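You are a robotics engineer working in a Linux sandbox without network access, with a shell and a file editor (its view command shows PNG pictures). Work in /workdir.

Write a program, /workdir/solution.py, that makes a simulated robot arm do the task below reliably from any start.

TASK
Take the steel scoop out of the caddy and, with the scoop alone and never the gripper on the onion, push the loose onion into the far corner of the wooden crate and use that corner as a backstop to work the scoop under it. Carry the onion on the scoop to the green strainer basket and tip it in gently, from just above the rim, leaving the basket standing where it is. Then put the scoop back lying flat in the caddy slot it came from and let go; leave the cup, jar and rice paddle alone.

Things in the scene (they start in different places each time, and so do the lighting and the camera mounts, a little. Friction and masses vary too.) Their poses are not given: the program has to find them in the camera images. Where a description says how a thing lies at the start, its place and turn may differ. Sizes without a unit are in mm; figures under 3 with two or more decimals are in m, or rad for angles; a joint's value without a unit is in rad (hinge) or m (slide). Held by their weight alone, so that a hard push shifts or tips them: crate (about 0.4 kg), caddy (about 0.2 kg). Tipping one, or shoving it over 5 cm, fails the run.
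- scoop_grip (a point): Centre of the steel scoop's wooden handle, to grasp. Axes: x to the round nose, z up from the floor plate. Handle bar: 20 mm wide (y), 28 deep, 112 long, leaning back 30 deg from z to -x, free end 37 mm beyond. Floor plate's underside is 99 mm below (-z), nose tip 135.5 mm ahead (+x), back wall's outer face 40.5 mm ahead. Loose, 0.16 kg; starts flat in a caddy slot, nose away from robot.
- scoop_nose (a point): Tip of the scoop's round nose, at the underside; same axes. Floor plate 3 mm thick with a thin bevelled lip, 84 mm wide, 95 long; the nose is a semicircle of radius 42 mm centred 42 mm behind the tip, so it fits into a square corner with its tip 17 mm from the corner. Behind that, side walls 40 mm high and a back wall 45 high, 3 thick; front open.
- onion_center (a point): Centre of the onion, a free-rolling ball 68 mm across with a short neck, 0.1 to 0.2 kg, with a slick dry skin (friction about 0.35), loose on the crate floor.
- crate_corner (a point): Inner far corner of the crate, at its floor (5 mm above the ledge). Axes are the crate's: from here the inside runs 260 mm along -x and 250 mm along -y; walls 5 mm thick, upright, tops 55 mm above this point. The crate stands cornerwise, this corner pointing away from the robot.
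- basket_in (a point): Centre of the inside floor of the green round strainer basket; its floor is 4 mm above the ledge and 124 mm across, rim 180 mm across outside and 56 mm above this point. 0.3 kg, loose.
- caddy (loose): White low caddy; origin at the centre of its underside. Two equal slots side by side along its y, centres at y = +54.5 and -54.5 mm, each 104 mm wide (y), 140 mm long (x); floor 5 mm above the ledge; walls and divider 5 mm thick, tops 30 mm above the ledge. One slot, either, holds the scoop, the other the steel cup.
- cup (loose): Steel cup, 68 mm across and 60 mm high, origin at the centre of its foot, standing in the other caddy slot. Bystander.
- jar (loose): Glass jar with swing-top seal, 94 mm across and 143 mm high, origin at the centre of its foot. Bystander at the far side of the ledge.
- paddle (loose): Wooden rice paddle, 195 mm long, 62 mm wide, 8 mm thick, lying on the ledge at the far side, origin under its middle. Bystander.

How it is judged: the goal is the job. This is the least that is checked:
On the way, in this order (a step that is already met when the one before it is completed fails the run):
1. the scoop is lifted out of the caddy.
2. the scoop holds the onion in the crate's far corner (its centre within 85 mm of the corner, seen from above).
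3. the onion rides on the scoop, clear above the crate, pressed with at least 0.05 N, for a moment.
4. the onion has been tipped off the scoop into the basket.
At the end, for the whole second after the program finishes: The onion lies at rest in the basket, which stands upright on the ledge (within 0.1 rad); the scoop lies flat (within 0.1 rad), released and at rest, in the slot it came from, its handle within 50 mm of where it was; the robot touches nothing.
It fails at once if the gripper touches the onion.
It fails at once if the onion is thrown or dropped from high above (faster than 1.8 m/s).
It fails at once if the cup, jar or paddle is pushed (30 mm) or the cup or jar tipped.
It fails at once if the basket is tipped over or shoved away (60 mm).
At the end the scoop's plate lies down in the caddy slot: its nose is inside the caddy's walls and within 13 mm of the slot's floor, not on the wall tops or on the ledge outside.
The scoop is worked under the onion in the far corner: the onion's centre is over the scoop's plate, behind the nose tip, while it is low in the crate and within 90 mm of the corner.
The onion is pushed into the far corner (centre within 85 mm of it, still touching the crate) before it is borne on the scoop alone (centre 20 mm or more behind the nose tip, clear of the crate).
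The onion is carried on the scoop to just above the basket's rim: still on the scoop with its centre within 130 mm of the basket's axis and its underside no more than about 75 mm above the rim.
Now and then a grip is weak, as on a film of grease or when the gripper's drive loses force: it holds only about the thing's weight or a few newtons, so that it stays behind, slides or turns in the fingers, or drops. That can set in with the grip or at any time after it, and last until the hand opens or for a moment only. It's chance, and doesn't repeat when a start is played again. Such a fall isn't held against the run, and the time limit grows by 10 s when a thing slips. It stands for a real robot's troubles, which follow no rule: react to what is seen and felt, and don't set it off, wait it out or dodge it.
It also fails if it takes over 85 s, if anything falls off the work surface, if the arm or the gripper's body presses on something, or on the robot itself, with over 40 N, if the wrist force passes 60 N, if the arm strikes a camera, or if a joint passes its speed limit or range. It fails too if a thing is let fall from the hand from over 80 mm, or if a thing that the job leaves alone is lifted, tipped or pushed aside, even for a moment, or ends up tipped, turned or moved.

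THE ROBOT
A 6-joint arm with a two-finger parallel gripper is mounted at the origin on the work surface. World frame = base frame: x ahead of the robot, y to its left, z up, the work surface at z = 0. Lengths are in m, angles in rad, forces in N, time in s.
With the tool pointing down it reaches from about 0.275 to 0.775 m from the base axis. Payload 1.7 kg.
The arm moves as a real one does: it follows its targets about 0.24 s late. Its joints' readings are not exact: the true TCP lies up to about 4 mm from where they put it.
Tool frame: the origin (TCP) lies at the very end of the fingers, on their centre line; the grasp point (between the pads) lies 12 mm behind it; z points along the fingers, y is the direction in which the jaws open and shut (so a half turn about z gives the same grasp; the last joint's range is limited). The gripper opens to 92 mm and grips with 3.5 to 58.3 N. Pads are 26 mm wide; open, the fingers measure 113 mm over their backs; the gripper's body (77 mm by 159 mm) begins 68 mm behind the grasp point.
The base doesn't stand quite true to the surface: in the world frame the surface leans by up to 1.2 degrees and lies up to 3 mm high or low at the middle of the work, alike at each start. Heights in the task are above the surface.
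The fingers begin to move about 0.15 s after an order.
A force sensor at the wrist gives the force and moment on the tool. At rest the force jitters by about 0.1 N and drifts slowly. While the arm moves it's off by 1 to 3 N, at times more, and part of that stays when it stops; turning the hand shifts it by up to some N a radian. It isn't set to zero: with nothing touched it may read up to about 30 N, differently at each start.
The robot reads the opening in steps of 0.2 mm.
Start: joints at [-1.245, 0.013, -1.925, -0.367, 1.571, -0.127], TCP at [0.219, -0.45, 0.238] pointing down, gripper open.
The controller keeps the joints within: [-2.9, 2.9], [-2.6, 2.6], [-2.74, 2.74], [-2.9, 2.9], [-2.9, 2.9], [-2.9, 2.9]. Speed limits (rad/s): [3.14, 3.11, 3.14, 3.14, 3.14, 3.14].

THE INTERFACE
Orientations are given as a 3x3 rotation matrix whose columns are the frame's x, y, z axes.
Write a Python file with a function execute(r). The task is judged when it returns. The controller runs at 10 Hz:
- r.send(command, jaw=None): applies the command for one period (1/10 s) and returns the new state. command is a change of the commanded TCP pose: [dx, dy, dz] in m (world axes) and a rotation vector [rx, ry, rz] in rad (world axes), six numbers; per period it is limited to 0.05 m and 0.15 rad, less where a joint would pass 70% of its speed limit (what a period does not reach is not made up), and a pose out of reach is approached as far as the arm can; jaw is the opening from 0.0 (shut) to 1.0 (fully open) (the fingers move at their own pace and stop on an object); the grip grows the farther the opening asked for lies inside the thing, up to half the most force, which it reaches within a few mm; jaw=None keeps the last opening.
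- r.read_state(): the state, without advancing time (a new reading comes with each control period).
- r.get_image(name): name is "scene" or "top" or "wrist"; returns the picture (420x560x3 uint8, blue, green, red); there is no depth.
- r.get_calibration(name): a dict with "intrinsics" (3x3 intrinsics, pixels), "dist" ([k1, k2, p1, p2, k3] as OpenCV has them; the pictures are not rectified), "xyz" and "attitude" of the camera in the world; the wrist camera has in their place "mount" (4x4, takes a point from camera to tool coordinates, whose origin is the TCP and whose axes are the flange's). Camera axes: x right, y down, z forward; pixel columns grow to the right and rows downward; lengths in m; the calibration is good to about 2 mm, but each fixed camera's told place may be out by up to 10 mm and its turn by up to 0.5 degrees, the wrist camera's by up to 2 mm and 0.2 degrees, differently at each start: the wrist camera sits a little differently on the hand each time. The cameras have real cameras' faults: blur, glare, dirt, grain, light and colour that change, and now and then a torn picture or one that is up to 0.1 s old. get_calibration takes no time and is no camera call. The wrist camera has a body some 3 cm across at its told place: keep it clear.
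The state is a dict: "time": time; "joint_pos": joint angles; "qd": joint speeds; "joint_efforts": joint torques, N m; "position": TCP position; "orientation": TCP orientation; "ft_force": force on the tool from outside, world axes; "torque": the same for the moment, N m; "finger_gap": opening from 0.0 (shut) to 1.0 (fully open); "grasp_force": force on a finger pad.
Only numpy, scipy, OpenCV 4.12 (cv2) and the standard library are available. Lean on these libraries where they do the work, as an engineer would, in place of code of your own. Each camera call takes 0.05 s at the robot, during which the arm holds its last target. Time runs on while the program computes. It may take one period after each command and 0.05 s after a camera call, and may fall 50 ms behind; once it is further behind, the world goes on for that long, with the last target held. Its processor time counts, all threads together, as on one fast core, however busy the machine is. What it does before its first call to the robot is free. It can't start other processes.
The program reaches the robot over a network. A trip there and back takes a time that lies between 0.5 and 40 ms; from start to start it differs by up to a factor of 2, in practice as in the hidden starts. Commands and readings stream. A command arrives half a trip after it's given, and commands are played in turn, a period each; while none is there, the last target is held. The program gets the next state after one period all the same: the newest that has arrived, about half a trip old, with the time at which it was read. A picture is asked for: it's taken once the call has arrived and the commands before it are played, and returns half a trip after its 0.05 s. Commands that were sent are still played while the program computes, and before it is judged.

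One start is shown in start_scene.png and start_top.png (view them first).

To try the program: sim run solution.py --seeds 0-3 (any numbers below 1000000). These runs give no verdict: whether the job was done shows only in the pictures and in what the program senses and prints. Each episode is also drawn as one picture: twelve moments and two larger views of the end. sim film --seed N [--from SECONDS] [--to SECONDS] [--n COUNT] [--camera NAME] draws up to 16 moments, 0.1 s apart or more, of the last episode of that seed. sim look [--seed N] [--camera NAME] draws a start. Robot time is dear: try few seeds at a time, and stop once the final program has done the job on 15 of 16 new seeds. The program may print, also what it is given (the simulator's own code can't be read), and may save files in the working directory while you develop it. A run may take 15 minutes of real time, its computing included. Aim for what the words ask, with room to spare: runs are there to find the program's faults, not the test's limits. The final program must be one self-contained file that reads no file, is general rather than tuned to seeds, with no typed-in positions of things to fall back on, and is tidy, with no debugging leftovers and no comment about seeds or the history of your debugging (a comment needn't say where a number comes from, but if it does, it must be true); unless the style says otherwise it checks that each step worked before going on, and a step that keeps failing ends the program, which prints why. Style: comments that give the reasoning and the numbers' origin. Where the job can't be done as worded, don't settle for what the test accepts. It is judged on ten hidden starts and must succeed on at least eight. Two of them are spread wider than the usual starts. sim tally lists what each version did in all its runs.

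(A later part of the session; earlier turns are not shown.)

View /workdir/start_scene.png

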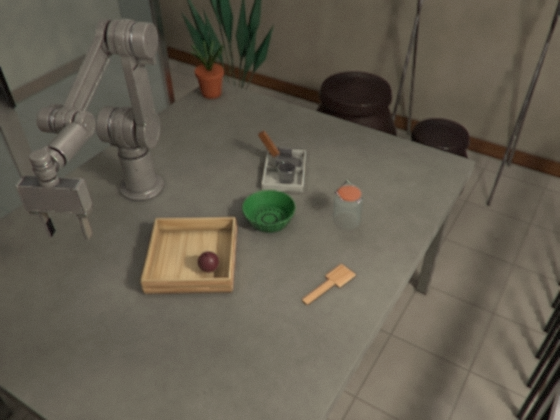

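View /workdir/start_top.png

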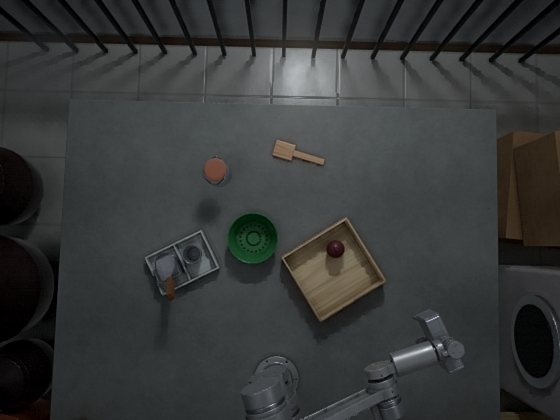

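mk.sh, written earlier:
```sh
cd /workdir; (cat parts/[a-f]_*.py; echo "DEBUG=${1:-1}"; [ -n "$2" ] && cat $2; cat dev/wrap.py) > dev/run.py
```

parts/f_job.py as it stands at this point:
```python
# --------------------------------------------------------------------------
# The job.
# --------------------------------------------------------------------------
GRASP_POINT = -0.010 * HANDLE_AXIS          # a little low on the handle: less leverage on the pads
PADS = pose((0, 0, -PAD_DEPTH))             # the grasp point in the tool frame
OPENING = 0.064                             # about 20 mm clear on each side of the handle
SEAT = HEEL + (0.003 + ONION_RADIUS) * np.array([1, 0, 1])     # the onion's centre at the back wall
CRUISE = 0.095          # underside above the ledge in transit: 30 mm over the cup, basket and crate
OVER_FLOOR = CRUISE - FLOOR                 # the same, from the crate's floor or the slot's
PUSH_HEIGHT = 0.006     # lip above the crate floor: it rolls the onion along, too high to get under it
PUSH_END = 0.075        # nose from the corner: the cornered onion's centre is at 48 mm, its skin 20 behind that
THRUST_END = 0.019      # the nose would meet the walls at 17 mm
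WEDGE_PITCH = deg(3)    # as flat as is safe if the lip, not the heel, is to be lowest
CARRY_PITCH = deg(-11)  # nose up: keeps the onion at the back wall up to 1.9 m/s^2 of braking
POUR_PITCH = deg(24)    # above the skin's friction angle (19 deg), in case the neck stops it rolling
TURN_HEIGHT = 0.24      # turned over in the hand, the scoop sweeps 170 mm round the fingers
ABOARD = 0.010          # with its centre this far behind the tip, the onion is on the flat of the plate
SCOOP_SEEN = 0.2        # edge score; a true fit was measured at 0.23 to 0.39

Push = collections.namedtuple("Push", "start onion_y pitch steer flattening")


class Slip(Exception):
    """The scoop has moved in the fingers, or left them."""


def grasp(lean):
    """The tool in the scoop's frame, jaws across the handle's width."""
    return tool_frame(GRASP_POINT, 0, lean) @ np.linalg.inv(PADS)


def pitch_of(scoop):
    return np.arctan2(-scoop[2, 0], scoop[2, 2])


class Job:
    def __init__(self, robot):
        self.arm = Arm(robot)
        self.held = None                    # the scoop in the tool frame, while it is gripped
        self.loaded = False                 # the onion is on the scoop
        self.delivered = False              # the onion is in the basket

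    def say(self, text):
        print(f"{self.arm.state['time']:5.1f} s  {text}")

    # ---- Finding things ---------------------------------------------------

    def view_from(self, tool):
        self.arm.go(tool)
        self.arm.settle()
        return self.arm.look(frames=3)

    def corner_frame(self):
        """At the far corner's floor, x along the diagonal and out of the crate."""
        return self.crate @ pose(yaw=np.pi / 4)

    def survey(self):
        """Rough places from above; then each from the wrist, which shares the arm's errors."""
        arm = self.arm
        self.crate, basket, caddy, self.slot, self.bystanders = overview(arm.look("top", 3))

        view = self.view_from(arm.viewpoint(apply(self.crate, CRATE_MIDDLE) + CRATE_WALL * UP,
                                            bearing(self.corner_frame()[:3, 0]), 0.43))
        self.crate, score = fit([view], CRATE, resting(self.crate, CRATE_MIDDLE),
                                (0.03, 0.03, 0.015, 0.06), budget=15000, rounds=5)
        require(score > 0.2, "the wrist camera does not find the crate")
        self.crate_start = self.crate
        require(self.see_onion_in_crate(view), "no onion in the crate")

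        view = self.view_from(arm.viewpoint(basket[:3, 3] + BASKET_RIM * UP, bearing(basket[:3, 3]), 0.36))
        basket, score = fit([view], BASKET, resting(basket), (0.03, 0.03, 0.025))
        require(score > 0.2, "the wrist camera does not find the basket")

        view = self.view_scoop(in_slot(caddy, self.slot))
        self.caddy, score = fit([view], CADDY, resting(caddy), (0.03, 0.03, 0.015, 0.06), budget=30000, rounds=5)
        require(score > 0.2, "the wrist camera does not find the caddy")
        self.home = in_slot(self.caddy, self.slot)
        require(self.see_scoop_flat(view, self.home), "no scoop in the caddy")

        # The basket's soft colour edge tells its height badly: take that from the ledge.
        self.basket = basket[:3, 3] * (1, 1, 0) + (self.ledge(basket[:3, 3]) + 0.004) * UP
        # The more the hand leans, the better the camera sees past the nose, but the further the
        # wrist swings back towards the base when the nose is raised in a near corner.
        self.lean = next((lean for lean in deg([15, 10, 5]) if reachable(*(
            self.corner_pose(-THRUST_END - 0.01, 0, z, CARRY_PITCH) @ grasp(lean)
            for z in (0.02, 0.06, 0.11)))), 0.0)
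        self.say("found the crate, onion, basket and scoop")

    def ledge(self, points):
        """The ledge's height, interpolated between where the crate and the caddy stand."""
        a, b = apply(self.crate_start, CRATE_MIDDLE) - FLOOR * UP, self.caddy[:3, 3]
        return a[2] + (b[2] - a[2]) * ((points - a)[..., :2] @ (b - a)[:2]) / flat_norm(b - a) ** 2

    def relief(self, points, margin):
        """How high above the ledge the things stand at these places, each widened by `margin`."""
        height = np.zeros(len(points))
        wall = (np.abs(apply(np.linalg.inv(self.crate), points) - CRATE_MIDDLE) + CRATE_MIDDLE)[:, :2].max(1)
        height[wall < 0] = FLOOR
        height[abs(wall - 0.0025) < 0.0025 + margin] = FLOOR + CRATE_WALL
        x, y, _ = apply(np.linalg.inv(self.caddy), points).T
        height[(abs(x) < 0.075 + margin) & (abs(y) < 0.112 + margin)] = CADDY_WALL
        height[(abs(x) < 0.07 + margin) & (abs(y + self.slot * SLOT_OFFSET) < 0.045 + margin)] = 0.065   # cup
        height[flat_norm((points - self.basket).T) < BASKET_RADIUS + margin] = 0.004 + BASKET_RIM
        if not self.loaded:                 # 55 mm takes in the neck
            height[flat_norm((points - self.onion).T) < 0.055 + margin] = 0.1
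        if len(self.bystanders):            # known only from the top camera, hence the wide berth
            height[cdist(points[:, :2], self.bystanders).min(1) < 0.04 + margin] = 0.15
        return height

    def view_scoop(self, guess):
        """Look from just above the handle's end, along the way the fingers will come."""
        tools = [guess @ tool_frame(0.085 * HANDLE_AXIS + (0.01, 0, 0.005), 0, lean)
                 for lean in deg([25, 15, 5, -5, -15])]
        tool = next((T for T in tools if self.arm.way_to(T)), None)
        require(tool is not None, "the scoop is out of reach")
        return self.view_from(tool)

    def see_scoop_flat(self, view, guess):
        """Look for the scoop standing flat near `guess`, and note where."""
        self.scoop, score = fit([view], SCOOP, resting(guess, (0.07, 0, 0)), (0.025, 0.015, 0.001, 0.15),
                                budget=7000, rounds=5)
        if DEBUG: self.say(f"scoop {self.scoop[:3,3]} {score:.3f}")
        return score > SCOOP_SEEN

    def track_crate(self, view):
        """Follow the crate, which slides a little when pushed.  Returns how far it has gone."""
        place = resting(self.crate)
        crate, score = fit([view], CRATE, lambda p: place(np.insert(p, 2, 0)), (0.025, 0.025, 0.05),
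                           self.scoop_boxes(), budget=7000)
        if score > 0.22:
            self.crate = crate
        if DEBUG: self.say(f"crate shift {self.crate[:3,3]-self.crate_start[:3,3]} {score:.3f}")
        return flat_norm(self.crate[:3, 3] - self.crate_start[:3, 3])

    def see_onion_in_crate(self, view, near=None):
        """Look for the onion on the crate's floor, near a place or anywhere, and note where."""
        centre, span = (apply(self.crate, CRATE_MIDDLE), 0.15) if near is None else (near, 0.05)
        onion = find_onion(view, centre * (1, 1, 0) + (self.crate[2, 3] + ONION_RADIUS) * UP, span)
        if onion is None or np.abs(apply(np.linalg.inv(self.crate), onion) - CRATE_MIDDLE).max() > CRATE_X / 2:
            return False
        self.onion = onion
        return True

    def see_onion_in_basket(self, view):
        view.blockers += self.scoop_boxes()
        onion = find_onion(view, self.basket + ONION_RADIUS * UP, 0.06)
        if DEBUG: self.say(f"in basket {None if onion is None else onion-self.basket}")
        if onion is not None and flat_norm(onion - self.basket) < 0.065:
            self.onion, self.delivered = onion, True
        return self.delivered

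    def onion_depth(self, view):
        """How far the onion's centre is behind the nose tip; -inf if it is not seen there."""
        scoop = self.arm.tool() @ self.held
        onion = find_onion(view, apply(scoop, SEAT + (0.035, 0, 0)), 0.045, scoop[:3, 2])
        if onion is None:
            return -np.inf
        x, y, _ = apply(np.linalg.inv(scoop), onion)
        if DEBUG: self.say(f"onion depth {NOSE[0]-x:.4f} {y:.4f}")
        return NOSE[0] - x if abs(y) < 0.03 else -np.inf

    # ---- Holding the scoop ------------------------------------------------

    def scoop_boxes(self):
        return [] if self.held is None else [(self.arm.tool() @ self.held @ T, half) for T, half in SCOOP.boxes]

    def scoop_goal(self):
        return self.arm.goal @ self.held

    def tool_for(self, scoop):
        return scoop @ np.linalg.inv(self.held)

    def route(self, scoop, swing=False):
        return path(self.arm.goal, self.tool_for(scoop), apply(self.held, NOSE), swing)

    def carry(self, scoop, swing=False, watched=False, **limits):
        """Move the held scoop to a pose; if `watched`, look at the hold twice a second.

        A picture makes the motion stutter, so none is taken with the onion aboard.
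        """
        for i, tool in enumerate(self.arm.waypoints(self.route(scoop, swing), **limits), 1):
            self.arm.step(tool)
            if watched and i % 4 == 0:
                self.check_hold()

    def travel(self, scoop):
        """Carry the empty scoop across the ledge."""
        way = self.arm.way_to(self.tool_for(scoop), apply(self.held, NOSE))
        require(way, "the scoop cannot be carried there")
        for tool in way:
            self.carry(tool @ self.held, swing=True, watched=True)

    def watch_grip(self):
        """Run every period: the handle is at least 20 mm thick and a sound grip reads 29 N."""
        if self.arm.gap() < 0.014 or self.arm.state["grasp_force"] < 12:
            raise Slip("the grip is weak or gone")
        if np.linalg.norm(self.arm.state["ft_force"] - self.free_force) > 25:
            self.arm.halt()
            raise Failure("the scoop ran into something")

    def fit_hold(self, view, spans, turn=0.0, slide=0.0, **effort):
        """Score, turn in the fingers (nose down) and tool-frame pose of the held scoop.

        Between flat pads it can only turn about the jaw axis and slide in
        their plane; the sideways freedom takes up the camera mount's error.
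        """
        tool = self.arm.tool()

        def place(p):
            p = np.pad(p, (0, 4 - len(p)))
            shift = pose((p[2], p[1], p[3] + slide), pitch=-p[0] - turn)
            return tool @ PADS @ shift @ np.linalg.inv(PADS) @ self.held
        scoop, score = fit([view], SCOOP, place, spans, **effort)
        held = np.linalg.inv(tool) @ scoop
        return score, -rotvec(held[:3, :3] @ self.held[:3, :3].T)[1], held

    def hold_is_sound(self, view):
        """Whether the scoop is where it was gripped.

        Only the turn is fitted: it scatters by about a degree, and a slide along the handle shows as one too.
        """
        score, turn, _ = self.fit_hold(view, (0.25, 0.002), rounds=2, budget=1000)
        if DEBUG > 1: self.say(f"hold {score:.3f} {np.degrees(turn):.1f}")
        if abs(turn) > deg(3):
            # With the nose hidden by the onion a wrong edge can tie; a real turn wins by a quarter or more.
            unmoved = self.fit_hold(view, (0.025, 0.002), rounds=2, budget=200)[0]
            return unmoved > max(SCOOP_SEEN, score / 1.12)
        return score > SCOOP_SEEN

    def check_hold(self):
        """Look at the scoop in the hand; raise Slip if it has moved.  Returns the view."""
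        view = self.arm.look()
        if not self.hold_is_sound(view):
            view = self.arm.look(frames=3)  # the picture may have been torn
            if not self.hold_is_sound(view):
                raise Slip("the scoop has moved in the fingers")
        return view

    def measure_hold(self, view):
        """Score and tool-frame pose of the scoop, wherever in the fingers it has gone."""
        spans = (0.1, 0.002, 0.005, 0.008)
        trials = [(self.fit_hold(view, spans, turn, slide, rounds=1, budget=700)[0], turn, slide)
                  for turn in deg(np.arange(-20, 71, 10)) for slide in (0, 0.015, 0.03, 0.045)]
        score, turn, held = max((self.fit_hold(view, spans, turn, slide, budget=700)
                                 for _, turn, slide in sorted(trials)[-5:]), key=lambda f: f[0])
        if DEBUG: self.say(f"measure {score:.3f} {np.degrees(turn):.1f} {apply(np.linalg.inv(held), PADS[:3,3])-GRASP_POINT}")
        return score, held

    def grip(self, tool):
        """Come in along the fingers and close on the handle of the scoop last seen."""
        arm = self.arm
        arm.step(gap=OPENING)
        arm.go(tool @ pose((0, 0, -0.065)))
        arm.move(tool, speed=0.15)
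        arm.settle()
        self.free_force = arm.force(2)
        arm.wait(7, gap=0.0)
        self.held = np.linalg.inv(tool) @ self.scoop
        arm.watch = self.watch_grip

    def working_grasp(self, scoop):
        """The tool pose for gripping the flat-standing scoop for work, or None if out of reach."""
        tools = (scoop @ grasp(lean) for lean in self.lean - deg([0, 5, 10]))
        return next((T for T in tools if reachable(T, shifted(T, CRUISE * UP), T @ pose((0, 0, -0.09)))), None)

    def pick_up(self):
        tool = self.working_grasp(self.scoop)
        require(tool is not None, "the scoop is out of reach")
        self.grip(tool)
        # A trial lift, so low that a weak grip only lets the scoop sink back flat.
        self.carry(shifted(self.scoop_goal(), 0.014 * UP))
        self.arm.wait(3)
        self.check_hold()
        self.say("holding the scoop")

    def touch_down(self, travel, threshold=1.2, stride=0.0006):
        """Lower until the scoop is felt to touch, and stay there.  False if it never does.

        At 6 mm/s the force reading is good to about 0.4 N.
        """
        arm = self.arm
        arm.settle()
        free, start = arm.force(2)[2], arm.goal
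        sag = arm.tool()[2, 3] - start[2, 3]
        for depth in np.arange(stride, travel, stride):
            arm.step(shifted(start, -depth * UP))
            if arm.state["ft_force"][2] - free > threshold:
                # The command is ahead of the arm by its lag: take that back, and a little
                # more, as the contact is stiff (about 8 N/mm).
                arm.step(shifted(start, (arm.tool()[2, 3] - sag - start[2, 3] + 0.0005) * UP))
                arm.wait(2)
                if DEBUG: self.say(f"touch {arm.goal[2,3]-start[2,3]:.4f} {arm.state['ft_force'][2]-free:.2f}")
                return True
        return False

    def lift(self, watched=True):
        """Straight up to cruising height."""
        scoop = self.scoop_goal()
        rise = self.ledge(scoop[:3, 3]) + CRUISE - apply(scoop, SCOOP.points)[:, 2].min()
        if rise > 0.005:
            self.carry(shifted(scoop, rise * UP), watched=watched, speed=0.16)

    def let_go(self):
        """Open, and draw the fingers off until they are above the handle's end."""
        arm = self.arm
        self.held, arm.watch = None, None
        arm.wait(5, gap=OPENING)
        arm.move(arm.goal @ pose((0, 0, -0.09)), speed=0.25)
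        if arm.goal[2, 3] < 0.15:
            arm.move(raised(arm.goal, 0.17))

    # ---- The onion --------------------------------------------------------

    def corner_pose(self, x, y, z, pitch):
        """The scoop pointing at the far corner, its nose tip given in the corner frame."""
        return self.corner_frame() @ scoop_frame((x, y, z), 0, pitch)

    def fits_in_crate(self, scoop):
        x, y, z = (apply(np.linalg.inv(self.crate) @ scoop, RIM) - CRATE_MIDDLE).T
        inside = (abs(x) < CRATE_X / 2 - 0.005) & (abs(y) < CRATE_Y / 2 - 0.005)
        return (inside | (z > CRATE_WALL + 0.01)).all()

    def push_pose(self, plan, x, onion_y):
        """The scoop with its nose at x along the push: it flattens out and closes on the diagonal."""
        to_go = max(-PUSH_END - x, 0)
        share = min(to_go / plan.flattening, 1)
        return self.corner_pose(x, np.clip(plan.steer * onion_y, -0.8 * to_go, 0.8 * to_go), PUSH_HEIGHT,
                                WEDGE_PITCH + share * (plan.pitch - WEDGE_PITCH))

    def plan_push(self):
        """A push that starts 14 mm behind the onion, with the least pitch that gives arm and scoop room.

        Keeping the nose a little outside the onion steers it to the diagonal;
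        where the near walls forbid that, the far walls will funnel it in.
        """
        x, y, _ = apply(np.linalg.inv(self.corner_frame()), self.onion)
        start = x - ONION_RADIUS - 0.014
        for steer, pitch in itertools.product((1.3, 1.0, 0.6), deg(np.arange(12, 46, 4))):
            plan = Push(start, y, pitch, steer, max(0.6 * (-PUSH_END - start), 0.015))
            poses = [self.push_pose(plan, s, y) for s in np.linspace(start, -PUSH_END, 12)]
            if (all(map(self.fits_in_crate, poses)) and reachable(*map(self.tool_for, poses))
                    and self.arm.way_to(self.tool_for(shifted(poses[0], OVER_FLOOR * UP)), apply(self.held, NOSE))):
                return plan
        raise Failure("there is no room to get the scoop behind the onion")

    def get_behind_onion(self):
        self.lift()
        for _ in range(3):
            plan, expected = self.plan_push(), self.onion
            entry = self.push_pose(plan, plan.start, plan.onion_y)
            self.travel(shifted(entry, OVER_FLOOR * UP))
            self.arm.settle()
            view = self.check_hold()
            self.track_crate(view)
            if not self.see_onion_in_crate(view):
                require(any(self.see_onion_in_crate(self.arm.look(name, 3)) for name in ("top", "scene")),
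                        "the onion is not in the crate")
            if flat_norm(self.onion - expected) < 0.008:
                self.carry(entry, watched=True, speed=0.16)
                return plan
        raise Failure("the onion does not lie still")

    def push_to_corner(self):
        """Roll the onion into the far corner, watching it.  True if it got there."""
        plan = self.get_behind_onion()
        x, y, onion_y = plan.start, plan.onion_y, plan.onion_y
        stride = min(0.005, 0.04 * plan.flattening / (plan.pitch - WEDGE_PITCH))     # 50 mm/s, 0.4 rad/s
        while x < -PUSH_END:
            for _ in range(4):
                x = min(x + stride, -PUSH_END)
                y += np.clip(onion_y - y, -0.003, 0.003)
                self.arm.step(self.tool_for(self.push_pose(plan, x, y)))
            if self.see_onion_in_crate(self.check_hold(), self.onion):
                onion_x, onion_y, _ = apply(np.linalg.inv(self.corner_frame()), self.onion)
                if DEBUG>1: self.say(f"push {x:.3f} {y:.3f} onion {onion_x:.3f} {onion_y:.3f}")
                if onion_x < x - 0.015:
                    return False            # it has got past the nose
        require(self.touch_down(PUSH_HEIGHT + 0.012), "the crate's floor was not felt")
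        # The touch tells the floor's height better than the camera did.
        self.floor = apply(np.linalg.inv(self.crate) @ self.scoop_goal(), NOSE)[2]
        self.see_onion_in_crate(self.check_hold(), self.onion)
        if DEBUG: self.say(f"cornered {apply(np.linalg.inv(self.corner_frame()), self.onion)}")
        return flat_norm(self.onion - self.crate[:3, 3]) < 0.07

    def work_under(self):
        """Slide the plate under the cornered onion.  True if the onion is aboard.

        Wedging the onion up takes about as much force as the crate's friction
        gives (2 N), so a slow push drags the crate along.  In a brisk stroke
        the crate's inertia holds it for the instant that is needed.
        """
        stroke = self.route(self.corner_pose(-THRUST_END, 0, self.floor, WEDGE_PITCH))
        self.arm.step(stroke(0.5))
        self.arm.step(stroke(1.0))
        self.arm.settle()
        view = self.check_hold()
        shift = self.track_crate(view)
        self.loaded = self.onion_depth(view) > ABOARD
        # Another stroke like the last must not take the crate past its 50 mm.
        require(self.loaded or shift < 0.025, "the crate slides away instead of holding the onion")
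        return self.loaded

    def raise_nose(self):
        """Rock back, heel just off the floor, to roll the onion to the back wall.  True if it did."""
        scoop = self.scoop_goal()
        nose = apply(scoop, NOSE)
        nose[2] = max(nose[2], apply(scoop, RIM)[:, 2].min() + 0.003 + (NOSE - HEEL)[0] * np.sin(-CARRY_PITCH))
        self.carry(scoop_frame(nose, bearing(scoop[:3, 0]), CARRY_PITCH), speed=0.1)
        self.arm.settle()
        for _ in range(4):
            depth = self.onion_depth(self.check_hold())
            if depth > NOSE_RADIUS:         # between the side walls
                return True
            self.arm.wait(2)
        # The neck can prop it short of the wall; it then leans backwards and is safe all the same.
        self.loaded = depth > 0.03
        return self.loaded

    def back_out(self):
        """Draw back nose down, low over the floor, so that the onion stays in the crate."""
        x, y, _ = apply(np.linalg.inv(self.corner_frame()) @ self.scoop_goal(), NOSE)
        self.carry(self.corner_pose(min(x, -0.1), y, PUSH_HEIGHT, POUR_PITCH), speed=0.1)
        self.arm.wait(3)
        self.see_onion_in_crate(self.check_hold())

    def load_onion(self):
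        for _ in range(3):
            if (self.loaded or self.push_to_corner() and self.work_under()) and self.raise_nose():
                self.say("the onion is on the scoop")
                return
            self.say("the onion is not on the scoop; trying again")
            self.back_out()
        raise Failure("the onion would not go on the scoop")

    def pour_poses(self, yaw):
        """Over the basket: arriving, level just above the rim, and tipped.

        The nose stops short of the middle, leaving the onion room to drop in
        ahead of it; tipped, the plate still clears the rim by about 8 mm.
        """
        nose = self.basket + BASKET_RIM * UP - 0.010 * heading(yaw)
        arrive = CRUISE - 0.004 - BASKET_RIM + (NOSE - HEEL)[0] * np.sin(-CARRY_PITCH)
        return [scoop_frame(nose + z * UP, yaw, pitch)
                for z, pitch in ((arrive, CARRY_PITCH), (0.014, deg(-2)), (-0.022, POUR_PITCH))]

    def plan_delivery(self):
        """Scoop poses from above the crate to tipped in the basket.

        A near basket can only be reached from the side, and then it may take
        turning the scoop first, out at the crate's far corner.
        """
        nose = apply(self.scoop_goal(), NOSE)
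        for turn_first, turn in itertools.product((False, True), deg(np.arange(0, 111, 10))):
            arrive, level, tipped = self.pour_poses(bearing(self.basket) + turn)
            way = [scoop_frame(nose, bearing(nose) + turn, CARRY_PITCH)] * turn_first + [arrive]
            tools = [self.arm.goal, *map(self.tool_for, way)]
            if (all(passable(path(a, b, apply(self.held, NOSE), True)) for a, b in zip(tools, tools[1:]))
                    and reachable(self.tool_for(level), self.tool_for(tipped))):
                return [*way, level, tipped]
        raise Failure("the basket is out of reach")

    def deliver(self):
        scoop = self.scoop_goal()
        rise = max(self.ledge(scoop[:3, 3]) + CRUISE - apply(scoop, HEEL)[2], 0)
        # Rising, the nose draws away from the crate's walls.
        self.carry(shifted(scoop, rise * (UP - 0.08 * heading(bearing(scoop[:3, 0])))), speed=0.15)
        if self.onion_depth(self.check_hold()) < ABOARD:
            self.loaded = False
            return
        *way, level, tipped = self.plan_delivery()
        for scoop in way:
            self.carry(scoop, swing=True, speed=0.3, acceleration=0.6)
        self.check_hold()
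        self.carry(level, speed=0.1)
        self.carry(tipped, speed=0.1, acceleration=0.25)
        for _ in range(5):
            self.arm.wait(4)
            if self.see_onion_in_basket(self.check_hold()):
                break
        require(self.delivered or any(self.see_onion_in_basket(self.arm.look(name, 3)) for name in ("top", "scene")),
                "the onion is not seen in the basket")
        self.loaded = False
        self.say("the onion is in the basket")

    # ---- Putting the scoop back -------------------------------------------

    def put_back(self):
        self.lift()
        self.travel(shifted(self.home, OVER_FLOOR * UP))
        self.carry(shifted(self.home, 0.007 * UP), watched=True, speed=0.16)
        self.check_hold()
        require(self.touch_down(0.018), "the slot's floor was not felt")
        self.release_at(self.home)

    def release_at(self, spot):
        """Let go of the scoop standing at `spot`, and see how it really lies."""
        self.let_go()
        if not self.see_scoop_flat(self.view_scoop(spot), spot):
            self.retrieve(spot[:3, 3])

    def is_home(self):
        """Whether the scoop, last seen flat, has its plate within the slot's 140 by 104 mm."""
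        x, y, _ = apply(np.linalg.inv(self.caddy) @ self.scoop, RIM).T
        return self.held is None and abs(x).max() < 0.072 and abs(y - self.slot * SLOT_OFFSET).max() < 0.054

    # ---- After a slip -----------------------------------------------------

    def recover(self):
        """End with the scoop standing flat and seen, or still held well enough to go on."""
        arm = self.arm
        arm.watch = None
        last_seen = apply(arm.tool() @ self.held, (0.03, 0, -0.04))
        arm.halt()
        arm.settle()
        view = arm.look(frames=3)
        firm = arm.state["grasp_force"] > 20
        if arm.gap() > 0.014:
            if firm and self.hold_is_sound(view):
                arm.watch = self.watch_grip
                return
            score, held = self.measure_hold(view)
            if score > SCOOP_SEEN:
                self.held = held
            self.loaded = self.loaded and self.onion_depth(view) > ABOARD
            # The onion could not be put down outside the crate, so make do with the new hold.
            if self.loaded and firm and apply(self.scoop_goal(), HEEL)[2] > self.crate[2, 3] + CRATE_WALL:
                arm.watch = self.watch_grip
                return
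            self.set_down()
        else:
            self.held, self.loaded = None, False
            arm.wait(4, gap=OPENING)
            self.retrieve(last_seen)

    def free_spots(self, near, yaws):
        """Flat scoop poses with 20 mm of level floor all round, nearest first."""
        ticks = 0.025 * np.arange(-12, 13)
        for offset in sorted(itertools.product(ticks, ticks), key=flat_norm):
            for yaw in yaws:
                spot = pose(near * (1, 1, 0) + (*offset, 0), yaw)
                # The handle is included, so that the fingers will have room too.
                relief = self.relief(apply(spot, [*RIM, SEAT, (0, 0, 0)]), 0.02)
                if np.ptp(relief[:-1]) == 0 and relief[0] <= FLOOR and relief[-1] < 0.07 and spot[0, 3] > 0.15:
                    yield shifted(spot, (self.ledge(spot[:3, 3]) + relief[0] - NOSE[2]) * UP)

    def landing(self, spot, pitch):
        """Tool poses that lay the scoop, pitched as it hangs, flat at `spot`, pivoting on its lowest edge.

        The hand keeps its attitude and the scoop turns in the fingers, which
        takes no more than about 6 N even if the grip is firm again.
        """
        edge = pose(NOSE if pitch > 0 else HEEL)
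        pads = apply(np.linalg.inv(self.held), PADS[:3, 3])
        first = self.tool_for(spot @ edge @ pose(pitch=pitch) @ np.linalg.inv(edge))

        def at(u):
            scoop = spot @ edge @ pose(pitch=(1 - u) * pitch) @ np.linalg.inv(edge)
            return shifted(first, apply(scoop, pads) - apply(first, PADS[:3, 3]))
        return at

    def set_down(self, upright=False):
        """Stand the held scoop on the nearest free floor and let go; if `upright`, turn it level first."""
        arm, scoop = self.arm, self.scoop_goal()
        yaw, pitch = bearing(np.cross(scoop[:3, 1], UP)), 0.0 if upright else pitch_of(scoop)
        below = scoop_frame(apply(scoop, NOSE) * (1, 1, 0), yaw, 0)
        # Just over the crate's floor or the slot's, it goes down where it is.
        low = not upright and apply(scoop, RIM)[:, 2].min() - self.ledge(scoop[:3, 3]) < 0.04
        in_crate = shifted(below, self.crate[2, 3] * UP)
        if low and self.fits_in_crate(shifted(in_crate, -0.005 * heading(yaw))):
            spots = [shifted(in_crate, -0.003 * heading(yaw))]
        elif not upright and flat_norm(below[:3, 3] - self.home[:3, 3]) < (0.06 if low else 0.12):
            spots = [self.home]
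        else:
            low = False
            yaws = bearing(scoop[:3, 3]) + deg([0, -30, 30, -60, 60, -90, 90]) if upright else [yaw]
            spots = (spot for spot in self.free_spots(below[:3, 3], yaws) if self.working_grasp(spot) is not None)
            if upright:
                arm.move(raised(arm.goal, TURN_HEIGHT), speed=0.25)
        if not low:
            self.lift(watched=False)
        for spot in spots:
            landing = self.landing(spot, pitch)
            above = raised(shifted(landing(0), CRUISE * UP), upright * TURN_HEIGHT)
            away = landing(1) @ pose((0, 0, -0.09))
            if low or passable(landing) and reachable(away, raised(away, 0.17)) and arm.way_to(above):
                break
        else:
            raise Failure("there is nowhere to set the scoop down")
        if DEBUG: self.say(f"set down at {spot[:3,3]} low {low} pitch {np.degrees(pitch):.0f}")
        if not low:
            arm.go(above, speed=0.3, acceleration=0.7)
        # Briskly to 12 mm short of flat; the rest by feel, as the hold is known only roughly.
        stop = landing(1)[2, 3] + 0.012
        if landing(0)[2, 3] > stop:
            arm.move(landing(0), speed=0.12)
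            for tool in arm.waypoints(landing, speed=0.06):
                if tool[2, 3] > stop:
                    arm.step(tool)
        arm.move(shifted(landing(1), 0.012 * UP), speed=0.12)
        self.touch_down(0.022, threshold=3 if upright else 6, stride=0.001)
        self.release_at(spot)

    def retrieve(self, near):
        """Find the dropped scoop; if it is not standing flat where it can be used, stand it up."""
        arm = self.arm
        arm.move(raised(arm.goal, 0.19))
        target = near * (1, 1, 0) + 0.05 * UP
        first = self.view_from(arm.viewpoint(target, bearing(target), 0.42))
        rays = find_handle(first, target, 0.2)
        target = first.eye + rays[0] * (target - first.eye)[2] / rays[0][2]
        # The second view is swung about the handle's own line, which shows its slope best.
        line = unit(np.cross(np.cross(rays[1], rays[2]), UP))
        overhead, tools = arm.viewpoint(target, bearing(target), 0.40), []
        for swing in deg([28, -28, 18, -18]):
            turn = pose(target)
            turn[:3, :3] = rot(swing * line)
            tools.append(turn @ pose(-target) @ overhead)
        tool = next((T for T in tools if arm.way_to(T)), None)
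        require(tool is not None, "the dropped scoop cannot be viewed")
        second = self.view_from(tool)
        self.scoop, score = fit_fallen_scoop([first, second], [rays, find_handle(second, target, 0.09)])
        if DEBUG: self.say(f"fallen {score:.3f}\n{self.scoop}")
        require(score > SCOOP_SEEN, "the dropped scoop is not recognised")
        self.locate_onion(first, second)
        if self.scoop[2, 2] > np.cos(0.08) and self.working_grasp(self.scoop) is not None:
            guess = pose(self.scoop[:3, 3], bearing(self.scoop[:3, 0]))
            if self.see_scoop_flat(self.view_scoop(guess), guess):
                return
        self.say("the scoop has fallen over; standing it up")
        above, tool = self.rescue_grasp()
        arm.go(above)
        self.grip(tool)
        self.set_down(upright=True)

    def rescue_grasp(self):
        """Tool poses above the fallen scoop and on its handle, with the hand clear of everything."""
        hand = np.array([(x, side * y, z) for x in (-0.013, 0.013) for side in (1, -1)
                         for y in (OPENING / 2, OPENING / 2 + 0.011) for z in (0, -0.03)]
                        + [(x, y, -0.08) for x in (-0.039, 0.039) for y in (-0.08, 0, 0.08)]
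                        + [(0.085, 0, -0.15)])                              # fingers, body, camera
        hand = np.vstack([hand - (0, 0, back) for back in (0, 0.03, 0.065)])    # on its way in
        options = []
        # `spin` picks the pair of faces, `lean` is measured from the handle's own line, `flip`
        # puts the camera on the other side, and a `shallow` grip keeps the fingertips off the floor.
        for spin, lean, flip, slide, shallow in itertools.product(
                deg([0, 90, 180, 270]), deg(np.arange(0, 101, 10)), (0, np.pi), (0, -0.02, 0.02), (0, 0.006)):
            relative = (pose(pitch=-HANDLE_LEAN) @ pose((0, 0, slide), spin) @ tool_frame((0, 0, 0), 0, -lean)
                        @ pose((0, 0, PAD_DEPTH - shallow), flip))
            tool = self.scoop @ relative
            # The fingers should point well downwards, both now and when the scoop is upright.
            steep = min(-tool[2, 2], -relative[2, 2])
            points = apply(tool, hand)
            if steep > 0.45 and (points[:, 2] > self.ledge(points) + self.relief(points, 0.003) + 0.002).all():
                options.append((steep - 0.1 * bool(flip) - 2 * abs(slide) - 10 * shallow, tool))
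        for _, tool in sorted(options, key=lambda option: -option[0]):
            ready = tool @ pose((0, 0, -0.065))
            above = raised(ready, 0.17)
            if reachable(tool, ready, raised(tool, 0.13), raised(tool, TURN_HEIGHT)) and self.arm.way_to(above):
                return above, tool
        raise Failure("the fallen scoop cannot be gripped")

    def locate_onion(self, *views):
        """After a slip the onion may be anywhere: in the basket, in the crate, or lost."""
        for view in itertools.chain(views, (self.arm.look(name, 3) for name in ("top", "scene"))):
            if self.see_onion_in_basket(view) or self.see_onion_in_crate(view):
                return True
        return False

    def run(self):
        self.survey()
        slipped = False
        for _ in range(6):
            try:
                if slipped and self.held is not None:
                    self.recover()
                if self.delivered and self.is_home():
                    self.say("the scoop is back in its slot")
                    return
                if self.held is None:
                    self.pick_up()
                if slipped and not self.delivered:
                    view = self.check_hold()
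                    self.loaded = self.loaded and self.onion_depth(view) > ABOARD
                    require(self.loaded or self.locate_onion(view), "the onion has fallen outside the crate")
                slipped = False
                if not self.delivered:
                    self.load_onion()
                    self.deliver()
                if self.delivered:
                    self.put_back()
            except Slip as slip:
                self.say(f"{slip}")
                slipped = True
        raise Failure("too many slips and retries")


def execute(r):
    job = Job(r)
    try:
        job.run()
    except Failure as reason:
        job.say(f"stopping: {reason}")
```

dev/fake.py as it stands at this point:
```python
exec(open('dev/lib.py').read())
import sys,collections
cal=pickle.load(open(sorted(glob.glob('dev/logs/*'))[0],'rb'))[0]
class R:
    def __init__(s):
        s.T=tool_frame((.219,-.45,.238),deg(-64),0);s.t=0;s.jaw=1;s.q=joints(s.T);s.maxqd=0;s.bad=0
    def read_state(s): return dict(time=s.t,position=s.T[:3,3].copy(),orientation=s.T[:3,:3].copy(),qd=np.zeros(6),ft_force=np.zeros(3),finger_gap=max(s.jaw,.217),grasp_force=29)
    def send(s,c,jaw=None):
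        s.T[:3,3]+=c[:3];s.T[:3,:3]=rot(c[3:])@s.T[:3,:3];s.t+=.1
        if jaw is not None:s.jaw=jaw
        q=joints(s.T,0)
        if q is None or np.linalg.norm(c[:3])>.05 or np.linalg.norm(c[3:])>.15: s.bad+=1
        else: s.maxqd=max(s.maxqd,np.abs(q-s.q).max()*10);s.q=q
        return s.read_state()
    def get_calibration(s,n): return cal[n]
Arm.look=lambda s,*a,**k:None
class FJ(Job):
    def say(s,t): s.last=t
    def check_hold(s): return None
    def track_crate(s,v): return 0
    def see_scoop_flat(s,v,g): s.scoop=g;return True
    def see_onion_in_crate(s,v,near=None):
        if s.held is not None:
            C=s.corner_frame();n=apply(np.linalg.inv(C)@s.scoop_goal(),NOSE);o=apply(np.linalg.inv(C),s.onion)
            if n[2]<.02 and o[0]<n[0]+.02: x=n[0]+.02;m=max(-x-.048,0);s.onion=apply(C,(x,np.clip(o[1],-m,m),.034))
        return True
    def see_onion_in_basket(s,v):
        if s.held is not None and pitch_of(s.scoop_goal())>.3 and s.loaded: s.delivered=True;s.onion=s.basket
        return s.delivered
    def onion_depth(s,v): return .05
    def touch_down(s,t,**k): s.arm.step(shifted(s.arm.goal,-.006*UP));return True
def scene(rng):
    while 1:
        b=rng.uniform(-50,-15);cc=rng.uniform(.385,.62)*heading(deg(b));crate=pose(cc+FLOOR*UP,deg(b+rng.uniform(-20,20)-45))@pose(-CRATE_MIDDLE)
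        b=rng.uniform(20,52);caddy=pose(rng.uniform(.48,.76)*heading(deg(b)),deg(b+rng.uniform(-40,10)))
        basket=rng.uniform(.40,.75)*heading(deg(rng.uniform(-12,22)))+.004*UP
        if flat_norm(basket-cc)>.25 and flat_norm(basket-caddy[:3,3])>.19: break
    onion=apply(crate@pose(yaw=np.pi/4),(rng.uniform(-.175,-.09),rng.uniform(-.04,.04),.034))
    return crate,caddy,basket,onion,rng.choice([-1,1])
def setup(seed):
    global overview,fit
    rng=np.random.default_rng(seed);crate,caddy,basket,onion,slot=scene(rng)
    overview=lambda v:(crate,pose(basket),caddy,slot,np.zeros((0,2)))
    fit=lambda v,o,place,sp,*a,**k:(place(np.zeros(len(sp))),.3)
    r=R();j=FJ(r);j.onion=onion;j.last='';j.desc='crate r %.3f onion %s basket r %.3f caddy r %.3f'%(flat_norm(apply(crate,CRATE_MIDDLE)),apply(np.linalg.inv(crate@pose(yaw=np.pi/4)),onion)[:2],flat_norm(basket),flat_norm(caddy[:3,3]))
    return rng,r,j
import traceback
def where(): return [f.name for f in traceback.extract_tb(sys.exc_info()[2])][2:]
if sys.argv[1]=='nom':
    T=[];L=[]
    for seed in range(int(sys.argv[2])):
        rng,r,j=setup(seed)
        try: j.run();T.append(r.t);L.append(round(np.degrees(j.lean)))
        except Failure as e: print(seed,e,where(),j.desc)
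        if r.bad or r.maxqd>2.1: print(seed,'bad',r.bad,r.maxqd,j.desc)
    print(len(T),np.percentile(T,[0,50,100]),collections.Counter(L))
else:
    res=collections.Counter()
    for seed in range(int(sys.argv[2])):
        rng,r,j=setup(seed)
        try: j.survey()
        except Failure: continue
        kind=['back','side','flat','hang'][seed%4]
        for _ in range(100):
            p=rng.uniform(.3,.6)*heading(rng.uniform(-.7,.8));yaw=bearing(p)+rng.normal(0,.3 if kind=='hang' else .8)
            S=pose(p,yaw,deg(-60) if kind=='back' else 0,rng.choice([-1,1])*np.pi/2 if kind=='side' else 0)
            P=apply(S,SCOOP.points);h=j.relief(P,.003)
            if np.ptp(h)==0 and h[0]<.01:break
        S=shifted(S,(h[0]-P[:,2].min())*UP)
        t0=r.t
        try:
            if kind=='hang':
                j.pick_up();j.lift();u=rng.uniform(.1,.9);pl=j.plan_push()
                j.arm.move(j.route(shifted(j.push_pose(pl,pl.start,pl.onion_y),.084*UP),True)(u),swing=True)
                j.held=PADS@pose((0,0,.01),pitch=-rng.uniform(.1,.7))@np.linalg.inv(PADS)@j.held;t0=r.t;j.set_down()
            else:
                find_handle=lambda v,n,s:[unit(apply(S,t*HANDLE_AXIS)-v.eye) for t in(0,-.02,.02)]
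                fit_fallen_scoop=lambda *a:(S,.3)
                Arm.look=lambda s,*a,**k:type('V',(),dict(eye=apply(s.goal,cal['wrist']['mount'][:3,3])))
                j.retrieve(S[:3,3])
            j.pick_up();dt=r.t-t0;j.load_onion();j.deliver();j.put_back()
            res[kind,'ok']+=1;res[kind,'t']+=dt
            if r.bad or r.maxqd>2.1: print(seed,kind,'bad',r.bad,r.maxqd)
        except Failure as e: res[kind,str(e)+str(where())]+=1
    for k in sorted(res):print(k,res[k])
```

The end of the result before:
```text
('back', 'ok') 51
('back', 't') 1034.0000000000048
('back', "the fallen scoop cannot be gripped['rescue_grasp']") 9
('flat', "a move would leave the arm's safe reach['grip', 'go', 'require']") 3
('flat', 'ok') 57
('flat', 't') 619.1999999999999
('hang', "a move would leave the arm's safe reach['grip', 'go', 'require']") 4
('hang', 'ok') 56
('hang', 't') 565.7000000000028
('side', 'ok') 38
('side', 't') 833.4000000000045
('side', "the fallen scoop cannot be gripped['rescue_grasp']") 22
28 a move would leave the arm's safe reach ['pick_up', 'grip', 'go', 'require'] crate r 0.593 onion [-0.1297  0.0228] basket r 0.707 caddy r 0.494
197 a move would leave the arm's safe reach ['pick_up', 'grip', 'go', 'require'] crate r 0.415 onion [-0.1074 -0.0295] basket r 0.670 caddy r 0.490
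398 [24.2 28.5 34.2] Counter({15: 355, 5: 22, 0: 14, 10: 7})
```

```bash
cd /workdir; python3 - <<'E'
p='parts/f_job.py'; s=open(p).read()
def rep(a,b):
    global s
    assert a in s,a
    s=s.replace(a,b)
rep('''        tools = (scoop @ grasp(lean) for lean in self.lean - deg([0, 5, 10]))
        return next((T for T in tools if reachable(T, shifted(T, CRUISE * UP), T @ pose((0, 0, -0.09)))), None)''',
'''        for lean in np.arange(self.lean, deg(-6), deg(-5)):
            tool = scoop @ grasp(lean)
            if reachable(shifted(tool, CRUISE * UP), *(tool @ pose((0, 0, -back)) for back in (0, 0.065, 0.09))):
                return tool
        return None''')
rep('''    def grip(self, tool):
        """Come in along the fingers and close on the handle of the scoop last seen."""''','''    def grip(self, tool, rescue=False):
        """Come in along the fingers and close on the handle of the scoop last seen."""''')
rep("        self.held = np.linalg.inv(tool) @ self.scoop\n","        self.held, self.rescuing = np.linalg.inv(tool) @ self.scoop, rescue\n")
rep('''        self.grip(tool)
        self.set_down(upright=True)''','''        self.grip(tool, rescue=True)
        self.set_down()''')
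rep("        self.loaded = False                 # the onion is on the scoop\n","        self.rescuing = False               # that grip is only for standing a fallen scoop up\n        self.disturbed = False              # a slip may have shifted the caddy or the basket\n        self.loaded = False                 # the onion is on the scoop\n")
rep('''    def set_down(self, upright=False):
        """Stand the held scoop on the nearest free floor and let go; if `upright`, turn it level first."""
        arm, scoop = self.arm, self.scoop_goal()''','''    def set_down(self):
        """Stand the held scoop on the nearest free floor and let go; a fallen one is turned upright first."""
        arm, scoop, upright = self.arm, self.scoop_goal(), self.rescuing''')
rep('''        in_crate = shifted(below, self.crate[2, 3] * UP)
        if low and self.fits_in_crate(shifted(in_crate, -0.005 * heading(yaw))):
            spots = [shifted(in_crate, -0.003 * heading(yaw))]
''','''        inward = unit((apply(self.crate, CRATE_MIDDLE) - apply(below, SEAT)) * (1, 1, 0))
        in_crate = (shifted(below, self.crate[2, 3] * UP + d * inward) for d in np.arange(0, 0.03, 0.005))
        in_crate = next(filter(self.fits_in_crate, in_crate), None)
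        if low and in_crate is not None:
            spots = [in_crate]
''')
a=s.index("        arm.watch = None\n        last_seen"); b=s.index("    def free_spots")
s=s[:a]+'''        arm.watch, self.disturbed = None, True
        last_seen = apply(arm.tool() @ self.held, (0.03, 0, -0.04))
        arm.halt()
        arm.settle()
        if arm.gap() < 0.014:
            self.held, self.loaded = None, False
            arm.wait(4, gap=OPENING)
            self.retrieve(last_seen)
            return
        view = arm.look(frames=3)
        firm = arm.state["grasp_force"] > 20 and not self.rescuing
        if firm and self.hold_is_sound(view):
            arm.watch = self.watch_grip
            return
        score, held = self.measure_hold(view)
        if score > SCOOP_SEEN:
            self.held = held
        self.loaded = not self.delivered and self.onion_aboard(view)
        # The onion cannot be put down outside the crate, so there the new hold must do.
        if self.loaded and firm and self.is_aloft():
            arm.watch = self.watch_grip
            return
        if not self.loaded:
            self.locate_onion(view)         # to keep the fingers away from it
        self.set_down()

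'''+s[b:]
rep('''    # ---- Holding the scoop''','''    def onion_aboard(self, view):
        # From high up, an onion on the floor that peeps past the nose could pass for one on the lip.
        return self.onion_depth(view) > (0.03 if self.is_aloft() else ABOARD)

    # ---- Holding the scoop''')
rep('''    def tool_for(self''','''    def is_aloft(self):
        scoop = self.scoop_goal()
        return apply(scoop, RIM)[:, 2].min() - self.ledge(scoop[:3, 3]) > 0.035

    def tool_for(self''')
rep("low = not upright and apply(scoop, RIM)[:, 2].min() - self.ledge(scoop[:3, 3]) < 0.04","low = not upright and not self.is_aloft()")
rep("self.loaded = self.onion_depth(view) > ABOARD\n        # Another","self.loaded = self.onion_aboard(view)\n        # Another")
rep('''        if self.onion_depth(self.check_hold()) < ABOARD:
            self.loaded = False
            return''','''        self.loaded = self.onion_aboard(self.check_hold())
        if not self.loaded:
            return''')
rep("self.loaded = self.loaded and self.onion_depth(view) > ABOARD\n                    require","self.loaded = self.onion_aboard(view)\n                    require")
a=s.index("    def track_crate"); b=s.index("    def see_onion_in_crate")
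s=s[:a]+'''    def track(self, view, outline, T, turn=0.05):
        """The pose of a thing that may have slid a little from T."""
        place = resting(T)
        moved, score = fit([view], outline, lambda p: place(np.insert(p, 2, 0)), (0.025, 0.025, turn),
                           self.scoop_boxes(), budget=7000)
        if DEBUG: self.say(f"track {moved[:3,3]-T[:3,3]} {score:.3f}")
        return moved if score > 0.22 else T

'''+s[b:]
rep("            self.track_crate(view)\n","            self.crate = self.track(view, CRATE, self.crate)\n")
rep("        shift = self.track_crate(view)\n","        self.crate = self.track(view, CRATE, self.crate)\n        shift = flat_norm(self.crate[:3, 3] - self.crate_start[:3, 3])\n")
rep('''        self.check_hold()
        self.carry(level''','''        if self.disturbed:
            self.arm.settle()
            seen = self.track(self.check_hold(), BASKET, pose(self.basket), turn=1e-3)[:3, 3]
            level, tipped = (shifted(scoop, seen - self.basket) for scoop in (level, tipped))
            self.basket = seen
        self.check_hold()
        self.carry(level''')
rep('''        self.carry(shifted(self.home, 0.007 * UP), watched=True, speed=0.16)
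''','''        if self.disturbed:
            self.arm.settle()
            self.caddy = self.track(self.check_hold(), CADDY, self.caddy, turn=0.12)
            self.home = in_slot(self.caddy, self.slot)
            self.carry(shifted(self.home, OVER_FLOOR * UP))
        self.carry(shifted(self.home, 0.008 * UP), watched=True, speed=0.16)
''')
rep("self.touch_down(0.018)","self.touch_down(0.02)")
open(p,'w').write(s)
p='dev/fake.py'; s=open(p).read()
rep("def track_crate(s,v): return 0","def track(s,v,o,T,turn=0): return T")
open(p,'w').write(s)
E
export OMP_NUM_THREADS=1; python3 dev/fake.py nom 250 > dev/o1.txt & python3 dev/fake.py rec 120; wait; cat dev/o1.txt
sh dev/mk.sh 1 dev/hook.py
echo '{"on":"cornered","delay":1,"gap":0.0201,"periods":1000}' > dev/spec.json; sim run dev/run.py --seeds 9
sed -i 's/grasp_force"\] < 12/grasp_force"] < -1/' dev/run.py
echo '{"on":"onion is on the scoop","delay":4,"gap":0.01995,"periods":1000}' > dev/spec.json; sim run dev/run.py --seeds 10
echo '{"on":"onion is in the basket","delay":14,"gap":0.02,"periods":1000}' > dev/spec.json; sim run dev/run.py --seeds 12
```

```text
59 hang bad 0 2.3551724297500023
119 hang bad 0 2.1212185815147473
('back', "a move would leave the arm's safe reach['lift', 'carry', 'waypoints', 'require']") 1
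('back', 'ok') 25
('back', 't') 498.1000000000022
('back', "the fallen scoop cannot be gripped['rescue_grasp']") 4
('flat', 'ok') 30
('flat', 't') 283.8999999999995
('hang', 'ok') 30
('hang', 't') 306.2000000000015
('side', 'ok') 17
('side', 't') 375.8000000000021
('side', "the fallen scoop cannot be gripped['rescue_grasp']") 13
250 [24.2  28.45 34.2 ] Counter({15: 220, 5: 15, 0: 9, 10: 6})
seed 9: ran (51.63 s, 1.81 s of it while the program computed)
  peaks (forces smoothed over 0.04 s; joint_speed as a share of its limit): {'wrist_N': 5.57, 'joint_speed': 0.32}
  printed:
      7.6 s  scoop [0.4236 0.3572 0.0975] 0.306
      7.6 s  found the crate, onion, basket and scoop
     11.3 s  holding the scoop
     17.0 s  track [-0.0001 -0.0009  0.    ] 0.381
     22.6 s  touch -0.0072 3.83
     22.6 s  cornered [-0.0515  0.0058  0.034 ]
    HOOK at 22.75
     23.1 s  the grip is weak or gone
     23.8 s  measure 0.285 -2.5 [0.0019 0.0003 0.003 ]
     23.8 s  onion depth 0.0100 0.0065
     23.8 s  in basket None
     23.8 s  set down at [ 0.4191 -0.3903  0.1049] low True pitch 0
     29.9 s  scoop [ 0.4198 -0.3907  0.1062] 0.249
     33.4 s  holding the scoop
     33.5 s  onion depth 0.0107 0.0073
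     34.7 s  onion depth 0.0536 0.0045
     34.7 s  the onion is on the scoop
     35.5 s  onion depth 0.0536 0.0048
     38.8 s  track [-0.0003 -0.0001  0.    ] 0.288
     40.9 s  in basket [0.02   0.0117 0.034 ]
     40.9 s  the onion is in the basket
     44.6 s  track [ 0.0003 -0.0003  0.    ] 0.355
     47.8 s  touch -0.0036 4.68
     50.3 s  scoop [0.4164 0.3541 0.0978] 0.306
     50.3 s  the scoop is back in its slot
    log /workdir/dev/logs/45037_19989.pkl
seed 9 drawn, picture: /workdir/pics/film_17_9.png
1 run
seed 10: ran (65.05 s, 2.38 s of it while the program computed)
  peaks (forces smoothed over 0.04 s; joint_speed as a share of its limit): {'wrist_N': 6.17, 'joint_speed': 0.4}
  printed:
      7.3 s  scoop [0.4498 0.3339 0.0957] 0.318
      7.3 s  found the crate, onion, basket and scoop
     11.1 s  holding the scoop
     16.1 s  track [ 0.0005 -0.0008  0.    ] 0.372
     22.4 s  touch -0.0078 3.03
     22.5 s  cornered [-0.0482 -0.0034  0.034 ]
     23.5 s  track [0.0014 0.0001 0.    ] 0.358
     23.5 s  onion depth 0.0280 0.0003
     24.8 s  onion depth 0.0503 0.0011
     24.8 s  the onion is on the scoop
    HOOK at 25.1833
     26.0 s  the scoop has moved in the fingers
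     26.4 s  measure 0.327 45.0 [ 0.0009 -0.0011  0.0096]
     26.4 s  in basket None
     26.4 s  set down at [ 0.4651 -0.2303  0.1021] low True pitch 34
     32.2 s  touch -0.0141 5.99
     34.5 s  scoop [ 0.4648 -0.2297  0.1007] 0.288
     38.0 s  holding the scoop
     38.1 s  in basket None
     38.5 s  in basket None
     41.0 s  track [0.0026 0.0026 0.    ] 0.390
     45.5 s  touch -0.0080 3.57
     45.6 s  cornered [-0.049   0.0035  0.034 ]
     46.6 s  track [0.0024 0.0004 0.    ] 0.357
     46.6 s  onion depth 0.0272 0.0008
     47.9 s  onion depth 0.0499 -0.0000
     47.9 s  the onion is on the scoop
     49.0 s  onion depth 0.0501 0.0002
     51.8 s  track [0.0006 0.     0.    ] 0.223
     53.9 s  in basket [ 0.0389 -0.0098  0.034 ]
     53.9 s  the onion is in the basket
     57.2 s  track [-0.0002  0.0001  0.    ] 0.366
     61.1 s  touch -0.0087 5.54
     63.6 s  scoop [0.4396 0.3353 0.0974] 0.310
     63.6 s  the scoop is back in its slot
    log /workdir/dev/logs/47466_20041.pkl
seed 10 drawn, picture: /workdir/pics/film_18_10.png
1 run
seed 12: ran (80.2 s, 2.52 s of it while the program computed)
  peaks (forces smoothed over 0.04 s; joint_speed as a share of its limit): {'wrist_N': 6.64, 'joint_speed': 0.43}
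  printed:
      8.3 s  scoop [0.433  0.2172 0.1   ] 0.371
      8.3 s  found the crate, onion, basket and scoop
     12.2 s  holding the scoop
     17.0 s  track [ 0.0007 -0.0007  0.    ] 0.376
     23.2 s  touch -0.0061 4.18
     23.2 s  cornered [-0.0464 -0.0041  0.034 ]
     24.3 s  track [ 0.0005 -0.0008  0.    ] 0.392
     24.3 s  onion depth 0.0294 0.0000
     25.8 s  onion depth 0.0513 -0.0017
     25.8 s  the onion is on the scoop
     26.9 s  onion depth 0.0527 -0.0021
     31.6 s  in basket [0.0246 0.0003 0.034 ]
     31.6 s  the onion is in the basket
    HOOK at 33.2
     33.9 s  the scoop has moved in the fingers
     34.8 s  measure 0.186 29.6 [-0.0411  0.0004  0.0403]
     34.8 s  in basket None
     34.8 s  set down at [0.4264 0.2086 0.0988] low False pitch 8
     43.2 s  scoop [0.4026 0.1841 0.0973] 0.105
     47.3 s  fallen 0.363
    [[ 0.3923 -0.5401 -0.7446  0.3773]
     [ 0.2809  0.8411 -0.4622  0.0405]
     [ 0.8759 -0.0278  0.4817  0.0091]
     [ 0.      0.      0.      1.    ]]
     47.3 s  in basket [ 0.0271 -0.0014  0.034 ]
     47.3 s  the scoop has fallen over; standing it up
     53.6 s  set down at [0.3901 0.0511 0.0967] low False pitch 0
     59.4 s  touch -0.0110 5.36
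     65.0 s  scoop [0.3906 0.0518 0.0953] 0.373
     68.8 s  holding the scoop
     72.2 s  track [0.0008 0.0006 0.    ] 0.375
     76.1 s  touch -0.0081 7.52
     78.8 s  scoop [0.4273 0.2092 0.0976] 0.388
     78.8 s  the scoop is back in its slot
    log /workdir/dev/logs/45381_20099.pkl
seed 12 drawn, picture: /workdir/pics/film_19_12.png
1 run
```

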